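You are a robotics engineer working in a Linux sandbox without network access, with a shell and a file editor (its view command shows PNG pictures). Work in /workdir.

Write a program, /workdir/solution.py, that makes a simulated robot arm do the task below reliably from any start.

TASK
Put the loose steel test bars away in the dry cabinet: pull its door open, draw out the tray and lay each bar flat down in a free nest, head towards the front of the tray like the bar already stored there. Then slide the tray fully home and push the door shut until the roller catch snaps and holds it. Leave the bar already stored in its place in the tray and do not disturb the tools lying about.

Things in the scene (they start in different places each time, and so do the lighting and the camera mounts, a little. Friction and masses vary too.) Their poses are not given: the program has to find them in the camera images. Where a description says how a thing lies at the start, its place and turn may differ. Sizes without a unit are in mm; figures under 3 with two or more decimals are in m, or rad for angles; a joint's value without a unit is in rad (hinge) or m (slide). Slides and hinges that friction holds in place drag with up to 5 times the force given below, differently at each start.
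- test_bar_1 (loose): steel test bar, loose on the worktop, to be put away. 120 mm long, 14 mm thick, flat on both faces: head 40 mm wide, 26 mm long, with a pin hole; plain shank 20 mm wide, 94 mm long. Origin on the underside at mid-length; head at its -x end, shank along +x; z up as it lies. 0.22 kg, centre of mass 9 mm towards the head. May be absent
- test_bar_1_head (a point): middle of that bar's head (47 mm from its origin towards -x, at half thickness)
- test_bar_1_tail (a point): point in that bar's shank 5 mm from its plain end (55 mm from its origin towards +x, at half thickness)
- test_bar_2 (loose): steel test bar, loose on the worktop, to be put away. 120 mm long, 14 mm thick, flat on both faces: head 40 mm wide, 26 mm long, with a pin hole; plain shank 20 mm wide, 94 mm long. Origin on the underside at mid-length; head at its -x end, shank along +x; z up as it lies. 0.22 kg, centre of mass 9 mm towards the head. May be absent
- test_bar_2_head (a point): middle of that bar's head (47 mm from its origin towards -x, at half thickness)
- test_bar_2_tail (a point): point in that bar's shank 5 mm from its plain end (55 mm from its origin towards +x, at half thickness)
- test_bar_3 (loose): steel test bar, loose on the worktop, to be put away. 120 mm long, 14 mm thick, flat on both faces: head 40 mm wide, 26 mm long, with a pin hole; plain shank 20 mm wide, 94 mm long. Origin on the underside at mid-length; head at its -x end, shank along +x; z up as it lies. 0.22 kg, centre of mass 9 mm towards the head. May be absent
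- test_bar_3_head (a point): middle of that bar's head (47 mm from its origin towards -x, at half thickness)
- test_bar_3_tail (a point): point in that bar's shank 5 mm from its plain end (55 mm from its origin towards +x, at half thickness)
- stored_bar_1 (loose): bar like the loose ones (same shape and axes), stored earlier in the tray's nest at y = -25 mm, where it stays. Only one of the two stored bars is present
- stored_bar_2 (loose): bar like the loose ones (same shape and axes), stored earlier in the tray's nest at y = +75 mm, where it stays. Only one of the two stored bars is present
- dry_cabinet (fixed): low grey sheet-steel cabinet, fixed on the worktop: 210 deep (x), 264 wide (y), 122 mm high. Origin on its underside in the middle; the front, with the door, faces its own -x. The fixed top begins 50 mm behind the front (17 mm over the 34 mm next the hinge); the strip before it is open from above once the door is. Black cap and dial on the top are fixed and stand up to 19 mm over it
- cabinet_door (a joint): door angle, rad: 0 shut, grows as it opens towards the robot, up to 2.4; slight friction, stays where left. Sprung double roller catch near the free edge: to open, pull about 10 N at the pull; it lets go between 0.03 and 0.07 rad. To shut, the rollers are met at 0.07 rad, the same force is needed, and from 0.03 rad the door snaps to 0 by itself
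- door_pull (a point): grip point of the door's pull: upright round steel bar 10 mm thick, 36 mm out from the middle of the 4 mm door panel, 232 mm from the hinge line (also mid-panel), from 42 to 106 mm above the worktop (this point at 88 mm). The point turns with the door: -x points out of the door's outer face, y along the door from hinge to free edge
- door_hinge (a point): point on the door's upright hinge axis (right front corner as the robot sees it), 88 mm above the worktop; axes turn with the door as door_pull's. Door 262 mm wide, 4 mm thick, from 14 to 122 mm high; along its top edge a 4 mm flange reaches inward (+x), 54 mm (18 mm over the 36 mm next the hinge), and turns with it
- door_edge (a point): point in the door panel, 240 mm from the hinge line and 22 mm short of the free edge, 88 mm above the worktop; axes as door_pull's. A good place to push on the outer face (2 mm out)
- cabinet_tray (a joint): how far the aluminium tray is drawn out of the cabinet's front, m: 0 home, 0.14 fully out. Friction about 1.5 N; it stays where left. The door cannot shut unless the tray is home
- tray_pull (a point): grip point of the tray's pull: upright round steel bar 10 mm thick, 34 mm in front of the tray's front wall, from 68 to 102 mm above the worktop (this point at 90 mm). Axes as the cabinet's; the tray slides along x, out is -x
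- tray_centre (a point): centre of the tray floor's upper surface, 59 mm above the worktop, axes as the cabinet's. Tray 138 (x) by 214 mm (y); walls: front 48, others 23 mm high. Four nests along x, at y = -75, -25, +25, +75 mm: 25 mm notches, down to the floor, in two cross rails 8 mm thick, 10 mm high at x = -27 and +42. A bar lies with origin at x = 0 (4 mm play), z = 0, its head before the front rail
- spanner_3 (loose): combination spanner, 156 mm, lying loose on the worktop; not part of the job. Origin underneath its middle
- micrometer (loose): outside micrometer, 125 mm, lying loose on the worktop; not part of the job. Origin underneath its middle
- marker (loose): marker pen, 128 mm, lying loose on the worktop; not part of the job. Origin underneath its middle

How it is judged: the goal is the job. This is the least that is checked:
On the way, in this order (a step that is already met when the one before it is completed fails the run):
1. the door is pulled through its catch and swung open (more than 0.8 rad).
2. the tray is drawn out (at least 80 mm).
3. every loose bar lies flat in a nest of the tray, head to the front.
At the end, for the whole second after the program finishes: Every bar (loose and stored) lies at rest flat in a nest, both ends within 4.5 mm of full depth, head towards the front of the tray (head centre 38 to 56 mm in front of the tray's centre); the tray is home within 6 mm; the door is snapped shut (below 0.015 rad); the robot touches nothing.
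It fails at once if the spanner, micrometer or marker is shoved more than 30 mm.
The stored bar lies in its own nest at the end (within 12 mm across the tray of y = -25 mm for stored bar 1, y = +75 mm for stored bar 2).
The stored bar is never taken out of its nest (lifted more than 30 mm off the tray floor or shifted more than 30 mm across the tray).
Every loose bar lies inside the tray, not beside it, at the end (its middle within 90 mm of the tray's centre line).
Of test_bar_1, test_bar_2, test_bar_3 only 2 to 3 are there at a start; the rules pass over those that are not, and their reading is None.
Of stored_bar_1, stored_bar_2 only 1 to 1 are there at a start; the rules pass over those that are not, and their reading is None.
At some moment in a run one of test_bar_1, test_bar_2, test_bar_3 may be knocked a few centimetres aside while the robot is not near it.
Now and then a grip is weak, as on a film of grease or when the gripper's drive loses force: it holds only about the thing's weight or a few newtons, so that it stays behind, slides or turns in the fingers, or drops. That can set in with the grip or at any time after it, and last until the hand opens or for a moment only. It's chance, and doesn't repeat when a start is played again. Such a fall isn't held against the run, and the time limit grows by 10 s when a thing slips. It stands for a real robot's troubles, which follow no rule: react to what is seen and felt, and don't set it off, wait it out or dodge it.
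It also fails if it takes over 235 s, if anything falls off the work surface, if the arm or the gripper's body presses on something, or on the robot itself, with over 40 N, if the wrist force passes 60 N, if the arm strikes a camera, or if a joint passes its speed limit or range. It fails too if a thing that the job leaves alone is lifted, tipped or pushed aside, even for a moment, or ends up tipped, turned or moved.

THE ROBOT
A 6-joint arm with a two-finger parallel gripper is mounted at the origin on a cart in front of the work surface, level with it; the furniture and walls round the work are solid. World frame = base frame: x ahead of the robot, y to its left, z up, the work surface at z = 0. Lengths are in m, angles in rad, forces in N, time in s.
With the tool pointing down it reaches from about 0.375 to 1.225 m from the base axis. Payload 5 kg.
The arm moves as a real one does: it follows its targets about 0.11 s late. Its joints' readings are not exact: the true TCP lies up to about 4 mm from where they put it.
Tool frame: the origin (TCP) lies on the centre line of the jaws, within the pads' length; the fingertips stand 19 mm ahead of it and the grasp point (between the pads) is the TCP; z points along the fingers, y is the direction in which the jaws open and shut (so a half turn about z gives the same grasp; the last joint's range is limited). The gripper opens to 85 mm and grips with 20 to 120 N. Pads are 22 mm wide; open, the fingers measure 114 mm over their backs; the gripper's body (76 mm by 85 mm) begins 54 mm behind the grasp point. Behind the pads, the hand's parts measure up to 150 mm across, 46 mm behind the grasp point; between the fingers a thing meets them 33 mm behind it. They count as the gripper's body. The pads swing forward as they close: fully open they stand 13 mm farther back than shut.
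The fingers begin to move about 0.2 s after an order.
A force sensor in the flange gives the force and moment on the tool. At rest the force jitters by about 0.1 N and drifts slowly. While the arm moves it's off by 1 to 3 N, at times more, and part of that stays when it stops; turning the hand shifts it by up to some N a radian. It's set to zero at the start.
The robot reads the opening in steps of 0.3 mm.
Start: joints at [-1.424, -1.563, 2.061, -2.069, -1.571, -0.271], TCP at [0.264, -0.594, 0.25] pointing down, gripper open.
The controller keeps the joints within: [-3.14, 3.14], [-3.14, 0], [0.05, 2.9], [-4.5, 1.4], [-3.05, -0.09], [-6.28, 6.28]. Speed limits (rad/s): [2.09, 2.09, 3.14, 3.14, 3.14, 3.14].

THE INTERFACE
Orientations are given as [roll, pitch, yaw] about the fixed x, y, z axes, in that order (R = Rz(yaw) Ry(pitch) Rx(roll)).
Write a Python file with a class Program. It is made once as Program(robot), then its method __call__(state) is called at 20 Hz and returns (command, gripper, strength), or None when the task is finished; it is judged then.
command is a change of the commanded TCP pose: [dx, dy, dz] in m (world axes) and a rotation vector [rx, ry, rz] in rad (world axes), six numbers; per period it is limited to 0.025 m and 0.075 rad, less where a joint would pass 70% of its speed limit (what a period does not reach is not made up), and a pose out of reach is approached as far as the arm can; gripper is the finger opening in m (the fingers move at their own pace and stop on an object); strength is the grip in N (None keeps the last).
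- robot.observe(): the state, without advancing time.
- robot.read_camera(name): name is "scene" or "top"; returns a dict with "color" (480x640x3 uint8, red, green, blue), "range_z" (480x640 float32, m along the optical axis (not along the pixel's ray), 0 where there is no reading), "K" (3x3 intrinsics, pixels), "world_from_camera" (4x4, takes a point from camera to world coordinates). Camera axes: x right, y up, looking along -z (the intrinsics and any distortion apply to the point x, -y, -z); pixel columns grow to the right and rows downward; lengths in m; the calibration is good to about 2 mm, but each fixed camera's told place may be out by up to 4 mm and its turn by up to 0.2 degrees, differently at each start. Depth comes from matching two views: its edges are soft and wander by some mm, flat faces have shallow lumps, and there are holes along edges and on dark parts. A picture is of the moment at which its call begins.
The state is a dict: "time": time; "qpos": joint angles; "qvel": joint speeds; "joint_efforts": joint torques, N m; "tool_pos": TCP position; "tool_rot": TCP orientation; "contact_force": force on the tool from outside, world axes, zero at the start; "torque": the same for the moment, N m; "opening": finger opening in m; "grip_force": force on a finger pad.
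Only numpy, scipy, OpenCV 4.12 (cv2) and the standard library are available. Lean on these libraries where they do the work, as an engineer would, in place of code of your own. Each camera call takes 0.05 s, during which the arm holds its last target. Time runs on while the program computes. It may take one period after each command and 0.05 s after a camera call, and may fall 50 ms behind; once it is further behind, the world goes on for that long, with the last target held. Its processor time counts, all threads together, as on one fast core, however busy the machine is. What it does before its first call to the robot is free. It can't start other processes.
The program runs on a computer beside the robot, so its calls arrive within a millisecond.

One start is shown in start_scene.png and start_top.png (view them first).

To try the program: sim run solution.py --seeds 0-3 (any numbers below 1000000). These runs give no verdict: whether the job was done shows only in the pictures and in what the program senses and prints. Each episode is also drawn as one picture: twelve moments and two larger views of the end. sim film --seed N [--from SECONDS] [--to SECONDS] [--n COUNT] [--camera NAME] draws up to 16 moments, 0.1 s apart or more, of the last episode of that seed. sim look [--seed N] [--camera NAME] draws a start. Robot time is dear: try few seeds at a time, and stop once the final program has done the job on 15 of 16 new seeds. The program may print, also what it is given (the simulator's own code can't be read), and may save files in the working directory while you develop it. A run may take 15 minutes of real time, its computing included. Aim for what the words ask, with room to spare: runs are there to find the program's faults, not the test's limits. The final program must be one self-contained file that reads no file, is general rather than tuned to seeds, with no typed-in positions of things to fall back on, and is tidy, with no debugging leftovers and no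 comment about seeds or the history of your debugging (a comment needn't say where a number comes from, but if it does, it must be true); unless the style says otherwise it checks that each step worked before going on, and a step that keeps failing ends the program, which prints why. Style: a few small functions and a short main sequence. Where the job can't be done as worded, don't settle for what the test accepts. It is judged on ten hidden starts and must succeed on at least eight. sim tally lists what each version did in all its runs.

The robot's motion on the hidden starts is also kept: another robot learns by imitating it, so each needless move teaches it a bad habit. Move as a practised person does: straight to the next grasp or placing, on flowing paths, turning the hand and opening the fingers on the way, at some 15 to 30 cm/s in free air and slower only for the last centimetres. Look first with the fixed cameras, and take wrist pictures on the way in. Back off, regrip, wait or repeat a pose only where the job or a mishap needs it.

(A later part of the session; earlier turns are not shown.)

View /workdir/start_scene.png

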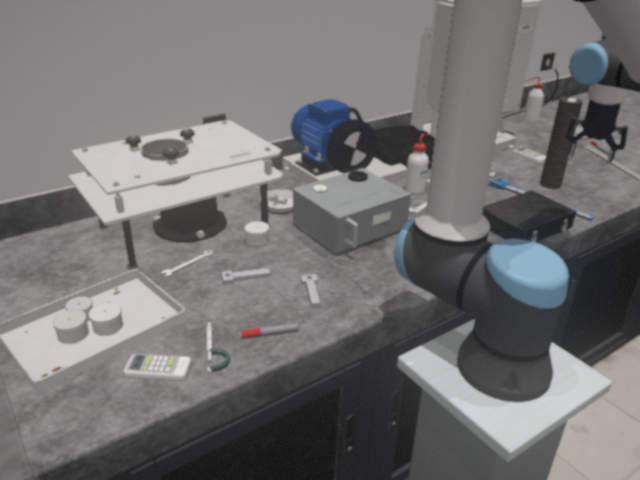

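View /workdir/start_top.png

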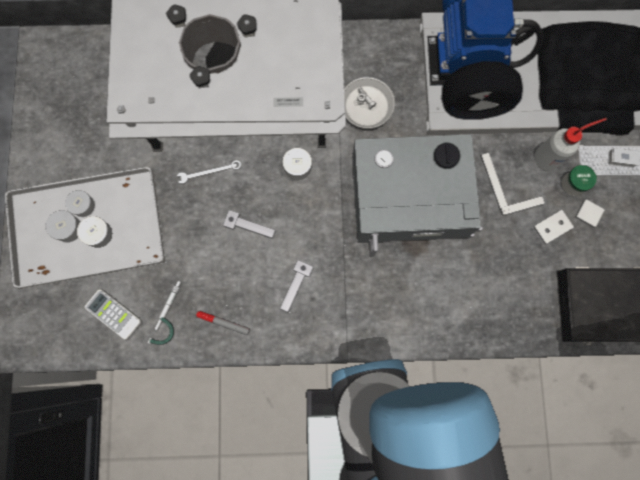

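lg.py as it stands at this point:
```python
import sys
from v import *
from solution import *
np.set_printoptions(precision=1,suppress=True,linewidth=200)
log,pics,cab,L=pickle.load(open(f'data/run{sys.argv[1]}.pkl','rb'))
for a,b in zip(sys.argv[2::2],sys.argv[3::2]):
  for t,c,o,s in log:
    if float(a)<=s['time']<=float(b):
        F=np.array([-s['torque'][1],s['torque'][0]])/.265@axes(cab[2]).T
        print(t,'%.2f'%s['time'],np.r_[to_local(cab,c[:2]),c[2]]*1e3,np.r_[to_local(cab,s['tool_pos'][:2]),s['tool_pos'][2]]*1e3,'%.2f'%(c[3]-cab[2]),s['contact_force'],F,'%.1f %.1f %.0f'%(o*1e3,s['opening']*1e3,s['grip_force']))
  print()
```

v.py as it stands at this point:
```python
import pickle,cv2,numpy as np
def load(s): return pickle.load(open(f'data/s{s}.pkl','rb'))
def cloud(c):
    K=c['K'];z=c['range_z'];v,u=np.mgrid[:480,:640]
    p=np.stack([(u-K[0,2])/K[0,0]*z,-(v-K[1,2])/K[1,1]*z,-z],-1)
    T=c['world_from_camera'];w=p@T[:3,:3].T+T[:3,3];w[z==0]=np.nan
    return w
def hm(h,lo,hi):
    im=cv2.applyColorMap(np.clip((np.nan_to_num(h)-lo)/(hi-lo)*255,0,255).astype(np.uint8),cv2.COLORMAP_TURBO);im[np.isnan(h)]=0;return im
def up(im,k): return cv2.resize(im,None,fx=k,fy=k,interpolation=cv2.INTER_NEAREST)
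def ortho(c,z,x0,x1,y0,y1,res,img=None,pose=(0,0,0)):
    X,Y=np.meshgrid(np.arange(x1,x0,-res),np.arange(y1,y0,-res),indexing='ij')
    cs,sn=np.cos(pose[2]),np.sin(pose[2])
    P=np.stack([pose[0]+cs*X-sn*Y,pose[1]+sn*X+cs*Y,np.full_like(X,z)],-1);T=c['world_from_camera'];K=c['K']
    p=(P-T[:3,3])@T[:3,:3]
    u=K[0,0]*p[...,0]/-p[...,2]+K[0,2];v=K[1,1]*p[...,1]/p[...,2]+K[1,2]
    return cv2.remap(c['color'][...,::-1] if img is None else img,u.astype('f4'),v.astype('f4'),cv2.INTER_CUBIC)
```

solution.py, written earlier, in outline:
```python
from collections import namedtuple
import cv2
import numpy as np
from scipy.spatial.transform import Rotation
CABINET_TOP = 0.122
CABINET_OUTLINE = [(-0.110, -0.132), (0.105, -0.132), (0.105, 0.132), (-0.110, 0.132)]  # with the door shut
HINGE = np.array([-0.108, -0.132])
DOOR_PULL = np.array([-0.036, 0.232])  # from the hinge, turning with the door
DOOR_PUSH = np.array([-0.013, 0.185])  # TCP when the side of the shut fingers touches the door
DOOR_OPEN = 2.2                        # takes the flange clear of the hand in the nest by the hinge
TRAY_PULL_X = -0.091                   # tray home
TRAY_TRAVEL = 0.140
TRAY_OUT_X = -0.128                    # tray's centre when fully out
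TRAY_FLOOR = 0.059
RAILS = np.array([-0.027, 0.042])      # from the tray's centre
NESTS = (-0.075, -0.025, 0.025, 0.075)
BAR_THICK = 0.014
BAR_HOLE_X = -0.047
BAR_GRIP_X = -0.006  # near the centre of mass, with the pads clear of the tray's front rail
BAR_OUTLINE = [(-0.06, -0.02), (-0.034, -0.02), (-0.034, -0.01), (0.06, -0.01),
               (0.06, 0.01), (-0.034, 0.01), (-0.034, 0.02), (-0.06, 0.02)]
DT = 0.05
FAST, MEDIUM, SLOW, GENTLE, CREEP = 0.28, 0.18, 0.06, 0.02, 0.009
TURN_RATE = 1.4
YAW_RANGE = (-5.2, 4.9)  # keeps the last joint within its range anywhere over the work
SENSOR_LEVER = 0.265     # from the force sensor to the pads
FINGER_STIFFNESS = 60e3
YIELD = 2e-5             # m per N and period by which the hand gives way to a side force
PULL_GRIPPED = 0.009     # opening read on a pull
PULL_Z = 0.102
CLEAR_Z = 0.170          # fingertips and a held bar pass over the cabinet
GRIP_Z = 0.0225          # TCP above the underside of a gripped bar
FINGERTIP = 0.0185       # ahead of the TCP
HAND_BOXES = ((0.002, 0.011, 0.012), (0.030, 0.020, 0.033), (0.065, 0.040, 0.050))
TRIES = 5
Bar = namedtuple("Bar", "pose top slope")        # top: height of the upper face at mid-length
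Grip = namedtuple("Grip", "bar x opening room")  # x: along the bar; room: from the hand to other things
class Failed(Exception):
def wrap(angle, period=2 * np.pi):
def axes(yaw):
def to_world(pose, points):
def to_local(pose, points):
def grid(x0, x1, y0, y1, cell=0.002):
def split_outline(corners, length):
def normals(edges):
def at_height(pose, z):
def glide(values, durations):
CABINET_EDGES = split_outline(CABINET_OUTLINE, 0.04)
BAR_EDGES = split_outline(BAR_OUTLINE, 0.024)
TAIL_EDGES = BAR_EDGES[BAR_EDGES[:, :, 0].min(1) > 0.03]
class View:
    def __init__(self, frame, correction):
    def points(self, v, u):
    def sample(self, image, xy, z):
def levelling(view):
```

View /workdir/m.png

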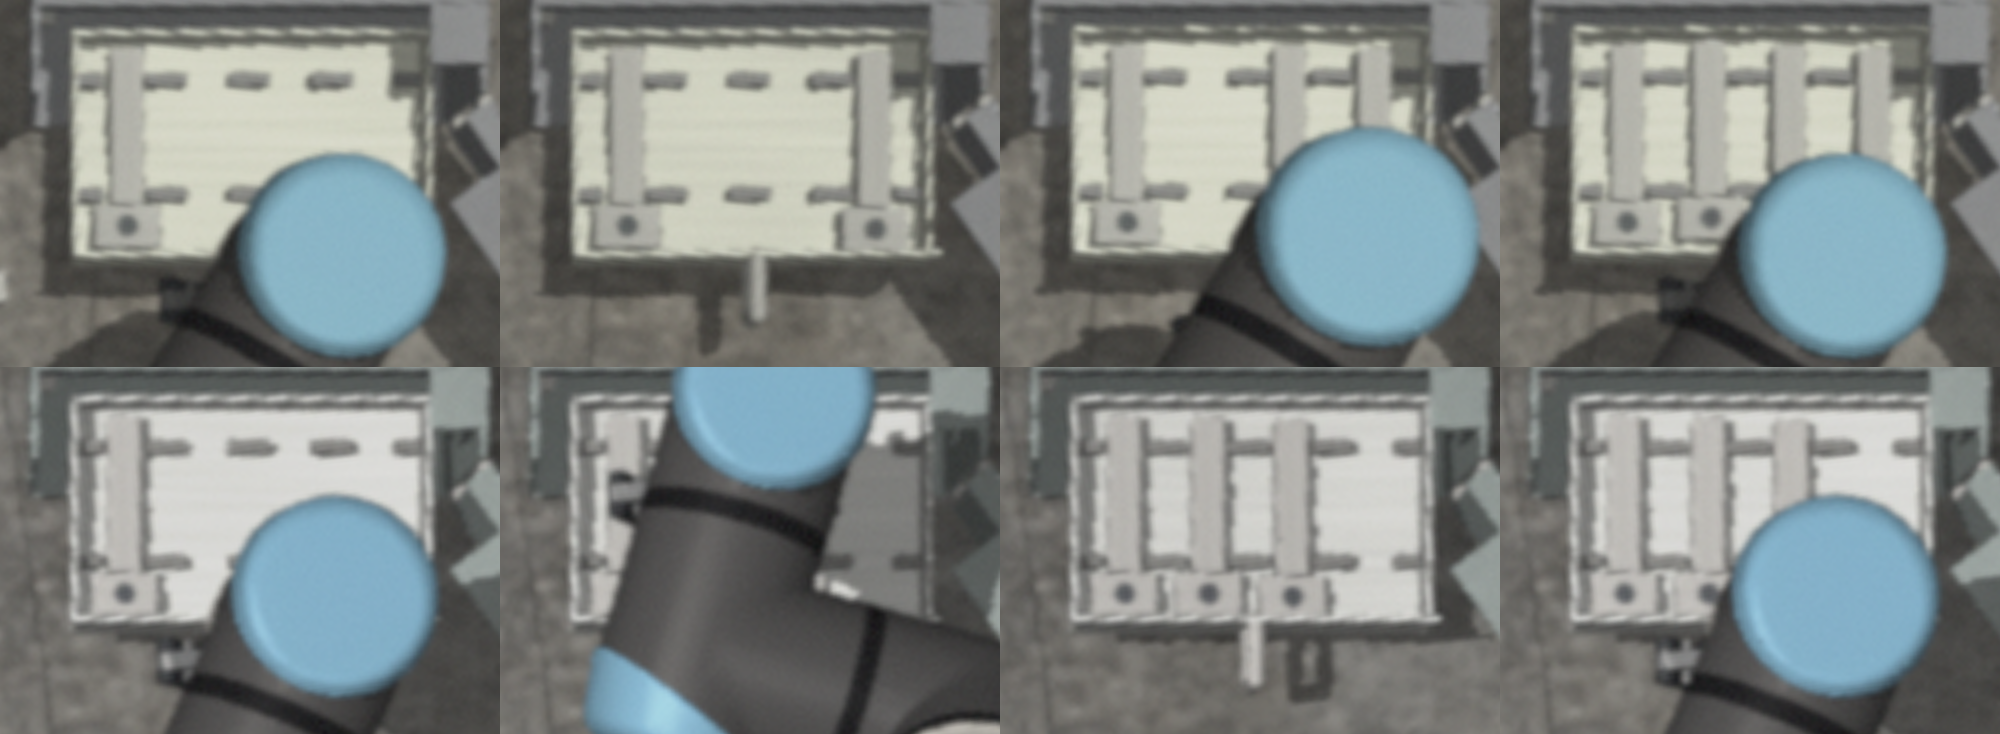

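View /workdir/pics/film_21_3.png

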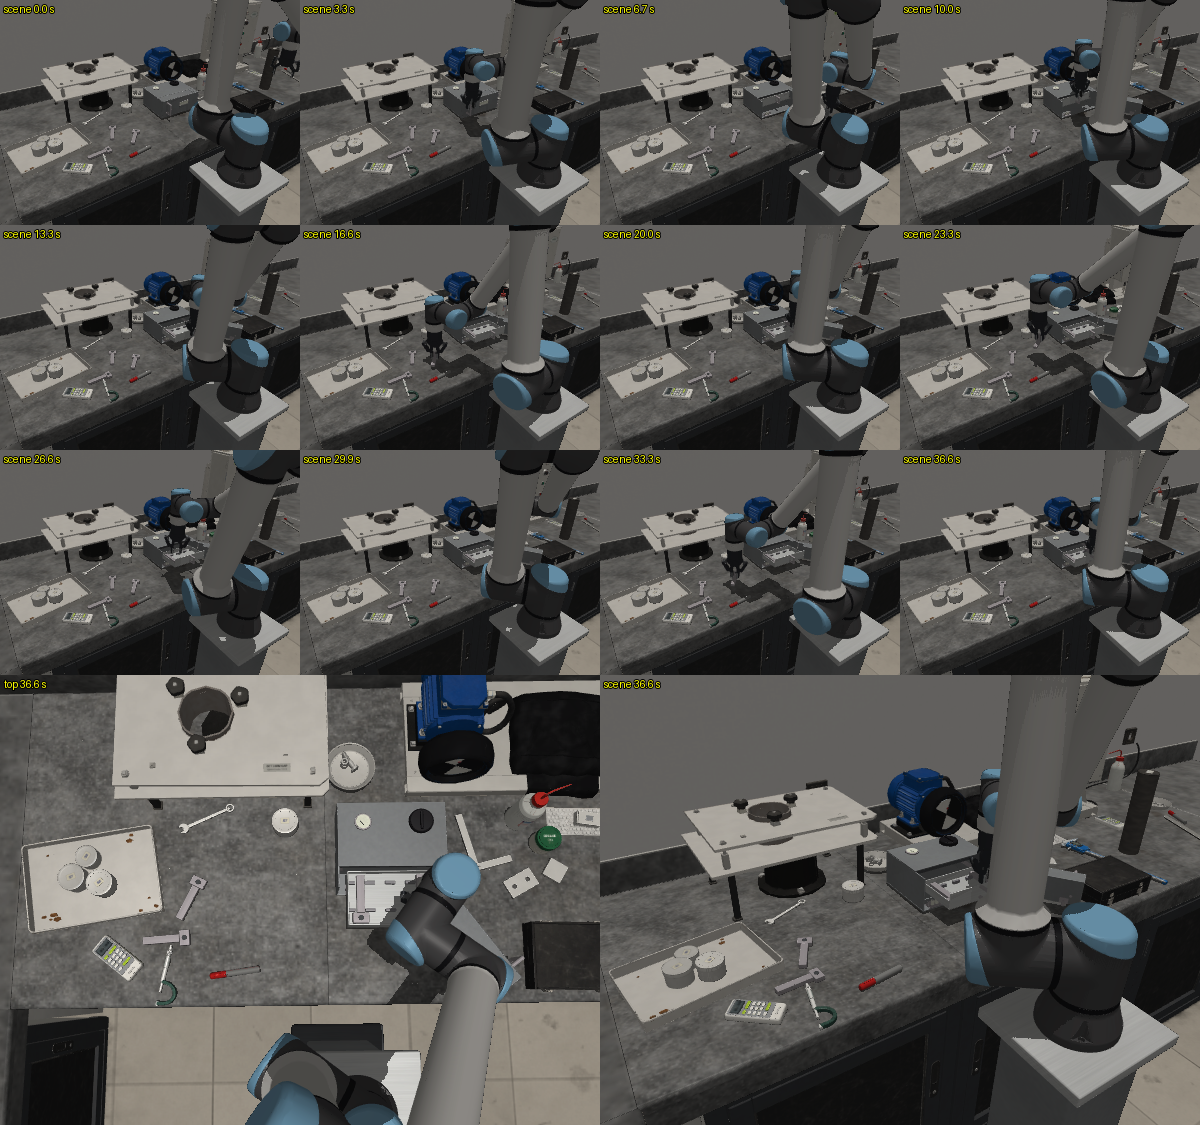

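```bash
cd /workdir; python3 lg.py 2 38.1 38.9 | cut -c1-150; python3 - <<'E'
from v import *
from solution import *
np.set_printoptions(precision=1,suppress=True,linewidth=220)
for s in (1,2):
    log,pics,cab,L=pickle.load(open(f'data/run{s}.pkl','rb'))
    hinge=to_world(cab,HINGE);R=[]
    for t,c,o,st in log:
        if t=='swing_door':
            F=np.array([-st['torque'][1],st['torque'][0]])/.265
            p=to_local(np.r_[hinge,cab[2]],st['tool_pos'][:2]);a=np.arctan2(-p[0],p[1]);u=(st['tool_pos'][:2]-hinge)/np.linalg.norm(p)
            R.append((a,(np.linalg.norm(p)-np.hypot(.036,.232))*1e3+F@u/60,F@u))
    R=np.array(R);y=R[:,1];print(R[::4].T)
    for A in (np.c_[-np.sin(R[:,0]),np.cos(R[:,0])],np.c_[-np.sin(R[:,0]),np.cos(R[:,0]),np.ones(len(R))]):
        co=np.linalg.lstsq(A,y,rcond=None)[0];print(co,np.std(A@co-y))
    for t,n,c in pics[2:]:
        if n!='top':continue
        V=View(c,L)
        for y in NESTS:
            nest=np.r_[to_world(cab,(TRAY_OUT_X,y)),cab[2]]
            if nest_state(V,nest)=='askew' or t<14: print(s,round(t),y,(V.sample(V.height,to_world(nest,grid(-.046,.054,-.002,.002)),.073).mean(1)[::2]*1e3).round().astype(int))
        print(s,round(t),[(str(to_local(cab,b.pose[:2])*1e3+[128,0]),round(b.top*1e3)) for b in find_bars(V) if b.top>.05])
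    c=pics[-2][2];c=dict(c,world_from_camera=View(c,L).T)
    cv2.imwrite(f'f{s}.png',np.hstack([ortho(c,.122,-.2,.14,-.17,.17,.0007,pose=cab),up(pics[-1][2]['color'][120:282,240:440,::-1],3)]))
cv2.imwrite('m.png',np.vstack([cv2.imread('f1.png'),cv2.imread('f2.png')]))
E
```

View /workdir/m.png

```text
shut_door 38.10 [-171.2   42.3  120. ] [-199.7   28.5  120.1] -2.86 [-5.7 -2.6 -1.9] [-1.  -1.1] 0.0 0.0 1
shut_door 38.15 [-162.    45.4  120. ] [-190.7   33.3  120.1] -2.92 [-3.9 -1.  -0.9] [-1.  -1.3] 0.0 0.0 1
shut_door 38.20 [-153.5   47.8  120. ] [-181.5   37.6  120.1] -2.96 [-5.7 -0.6 -1.4] [-0.9 -1.3] 0.0 0.0 1
shut_door 38.25 [-146.5   49.4  120. ] [-172.2   41.3  120.1] -3.00 [-7.9 -2.7  1. ] [-0.8 -1.2] 0.0 0.0 1
shut_door 38.30 [-141.3   50.4  120. ] [-163.3   44.4  120.1] -3.03 [-8.1 -2.7 -1.1] [-0.5 -1.1] 0.0 0.0 1
shut_door 38.35 [-137.7   51.1  120. ] [-155.1   46.8  120.1] -3.05 [-4.5 -1.   1.7] [-0.3 -0.9] 0.0 0.0 0
shut_door 38.40 [-135.4   51.4  120. ] [-148.3   48.6  120.1] -3.06 [-3.9 -1.9  0.3] [-0.2 -0.8] 0.0 0.0 0
shut_door 38.45 [-133.8   51.7  120. ] [-143.    49.8  120.1] -3.07 [-3.7 -1.7 -0.6] [-0.2 -0.7] 0.0 0.0 0
shut_door 38.50 [-132.3   51.9  120. ] [-139.1   50.6  120. ] -3.08 [-5.6 -0.9 -0.1] [-0.3 -0.8] 0.0 0.0 0
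shut_door 38.55 [-130.9   52.   120. ] [-136.4   51.1  120. ] -3.09 [-5.4 -0.6  0. ] [-0.6 -0.8] 0.0 0.0 0
shut_door 38.60 [-129.5   52.2  120. ] [-134.6   51.4  119.9] -3.10 [-15.6  -0.6  12.1] [-11.1  -3. ] 0.0 0.0 6
shut_door 38.65 [-128.3   52.3  120. ] [-133.1   51.7  119.9] -3.10 [-23.1  -0.2  17.6] [-18.4  -3.3] 0.0 0.0 9
shut_door 38.70 [-127.4   52.4  120. ] [-131.6   51.9  119.9] -3.11 [-20.2  -1.5  13.4] [-14.5  -3.6] 0.0 0.0 7
shut_door 38.75 [-126.6   52.5  120. ] [-130.1   52.   120. ] -3.11 [-15.5  -1.7   8.4] [-9.9 -3.4] 0.0 0.0 5
shut_door 38.80 [-128.8   52.2  120. ] [-128.8   52.2  120. ] -3.11 [-10.7  -1.5   4.1] [-5.5 -3.1] 0.0 0.0 3
shut_door 38.85 [-128.9   52.1  120.2] [-127.9   52.3  120. ] -3.11 [-6.1 -1.7  0.4] [-1.3 -1.6] 0.0 0.0 1
shut_door 38.90 [-129.2   52.1  121.2] [-127.9   52.2  120. ] -3.11 [-5.  -0.   0.1] [0.2 0. ] 0.0 0.0 0

[[ 0.2  0.2  0.2  0.3  0.4  0.6  0.8  1.   1.1  1.3  1.5  1.7  1.8  2.   2.2  2.3]
 [ 0.8  0.7  0.8  0.9  1.1  1.2  1.2  1.   0.7  0.3  0.  -0.3 -0.5 -0.6 -0.8 -0.9]
 [-0.9 -2.4  0.2  1.2 -1.5 -5.5 -4.6 -4.  -5.  -6.4 -4.2 -2.5 -0.5  1.4  0.9 -2.1]]
[-0.   1.1] 0.2321348458172355
[-0.8  1.5 -0.7] 0.16109597233970496
1 13 -0.075 [                 425                  425                  425                  425                  425                  424                  424                  423                  418                  412
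 -9223372036854775808 -9223372036854775808 -9223372036854775808                   65                   60                   59                   60                   60                   60                   58
                   59                   60                   61                   61                   61                   62]
1 13 -0.025 [                 427                  427                  427                  427                  427                  426                  424                  418                  409 -9223372036854775808
 -9223372036854775808 -9223372036854775808                   63                   60                   58                   57                   57                   57                   58                   57
                   57                   58                   59                   59                   58                   58]
1 13 0.025 [60 58 57 57 58 57 57 57 56 55 55 56 55 57 58 57 57 56 56 56 56 56 57 56 55 54]
1 13 0.075 [74 73 73 73 72 73 74 73 73 73 73 73 73 72 72 71 72 72 72 72 71 72 71 70 69 69]
1 13 [('[ 0.8 76.7]', 72)]
1 19 0.075 [74 73 73 71 71 72 72 73 72 72 72 72 72 71 72 72 72 72 72 73 73 72 72 72 73 71]
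1 19 [('[ 0.7 76.6]', 72)]
1 21 0.075 [72 71 71 71 70 69 69 70 69 69 70 71 72 72 71 72 72 72 72 73 72 71 71 71 70 69]
1 21 [('[ 0.9 76.7]', 71)]
1 28 0.075 [73 72 71 70 71 71 70 71 71 71 71 72 74 74 73 74 73 72 73 74 75 73 73 72 72 72]
1 28 [('[ 0.8 76.6]', 72)]
1 30 0.075 [73 73 73 72 72 71 71 71 70 71 71 72 73 74 73 73 73 72 72 72 71 71 71 70 69 69]
1 30 [('[  0.3 -76. ]', 72), ('[ 0.8 76.6]', 72)]
1 39 []
1 54 [('[ 2.9 76.8]', 72)]
1 61 [('[  2.3 -75.6]', 74)]
1 63 [('[ 3.7 27.4]', 70), ('[ 2.7 76.7]', 73)]
1 71 []
[[ 0.2  0.2  0.2  0.3  0.4  0.6  0.8  1.   1.1  1.3  1.5  1.7  1.9  2.   2.2  2.3]
 [ 0.1  0.   0.1  0.2  0.5  0.7  0.9  0.9  0.7  0.4  0.1 -0.2 -0.4 -0.6 -0.7 -0.8]
 [ 2.7  0.   0.7  4.3  5.5  1.6  0.5 -0.1 -1.8 -4.  -5.7 -4.5 -3.5 -2.2 -3.3 -5.1]]
[-0.   0.6] 0.3575718757741707
[-1.5  1.3 -1.3] 0.1658559158686173
2 13 -0.075 [                 428                  428                  427                  427                  426                  425                  425                  424                  423                  422
                  417                  404 -9223372036854775808 -9223372036854775808                   68                   62                   60                   59                   58                   60
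                   61                   62                   60                   59                   59                   59]
2 13 -0.025 [428 428 428 427 427 426 426 426 425 426 425 420 406 331 192 114  72  58  56  57  57  58  60  62  62  62]
2 13 0.025 [-9223372036854775808 -9223372036854775808 -9223372036854775808                   74                   66                   58                   57                   57                   56                   55
                   55                   55                   56                   56                   57                   57                   57                   58                   58                   57
                   57                   58                   59                   58                   59                   58]
2 13 0.075 [75 75 74 74 74 74 73 72 72 73 74 75 74 74 75 75 75 74 73 73 73 72 73 72 72 70]
2 13 [('[ 1.1 77. ]', 73)]
2 20 [('[-4.  76.1]', 71)]
2 27 0.075 [                 362                  356 -9223372036854775808 -9223372036854775808 -9223372036854775808 -9223372036854775808 -9223372036854775808 -9223372036854775808 -9223372036854775808 -9223372036854775808
 -9223372036854775808 -9223372036854775808                  163                  165                  167                  164                  157                  139                  105                   80
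                   73                   71                   71                   71                   71                   68]
2 27 []
2 29 [('[ 1.5 76.3]', 71), ('[-4. 27.]', 73), ('[ -4.1 -23.3]', 71)]
2 31 [('[-4.2 76.1]', 72)]
2 40 -0.075 [-9223372036854775808                   15                    2                   -1                   -1                   -1                   -1                    0                    0                    0
                   -1                    4                   16                   33                   51                   69                   87                  102                  114                  120
                  122                  122                  121                  120                  121                  121]
2 40 []
<stdin>:20: RuntimeWarning: invalid value encountered in cast
```

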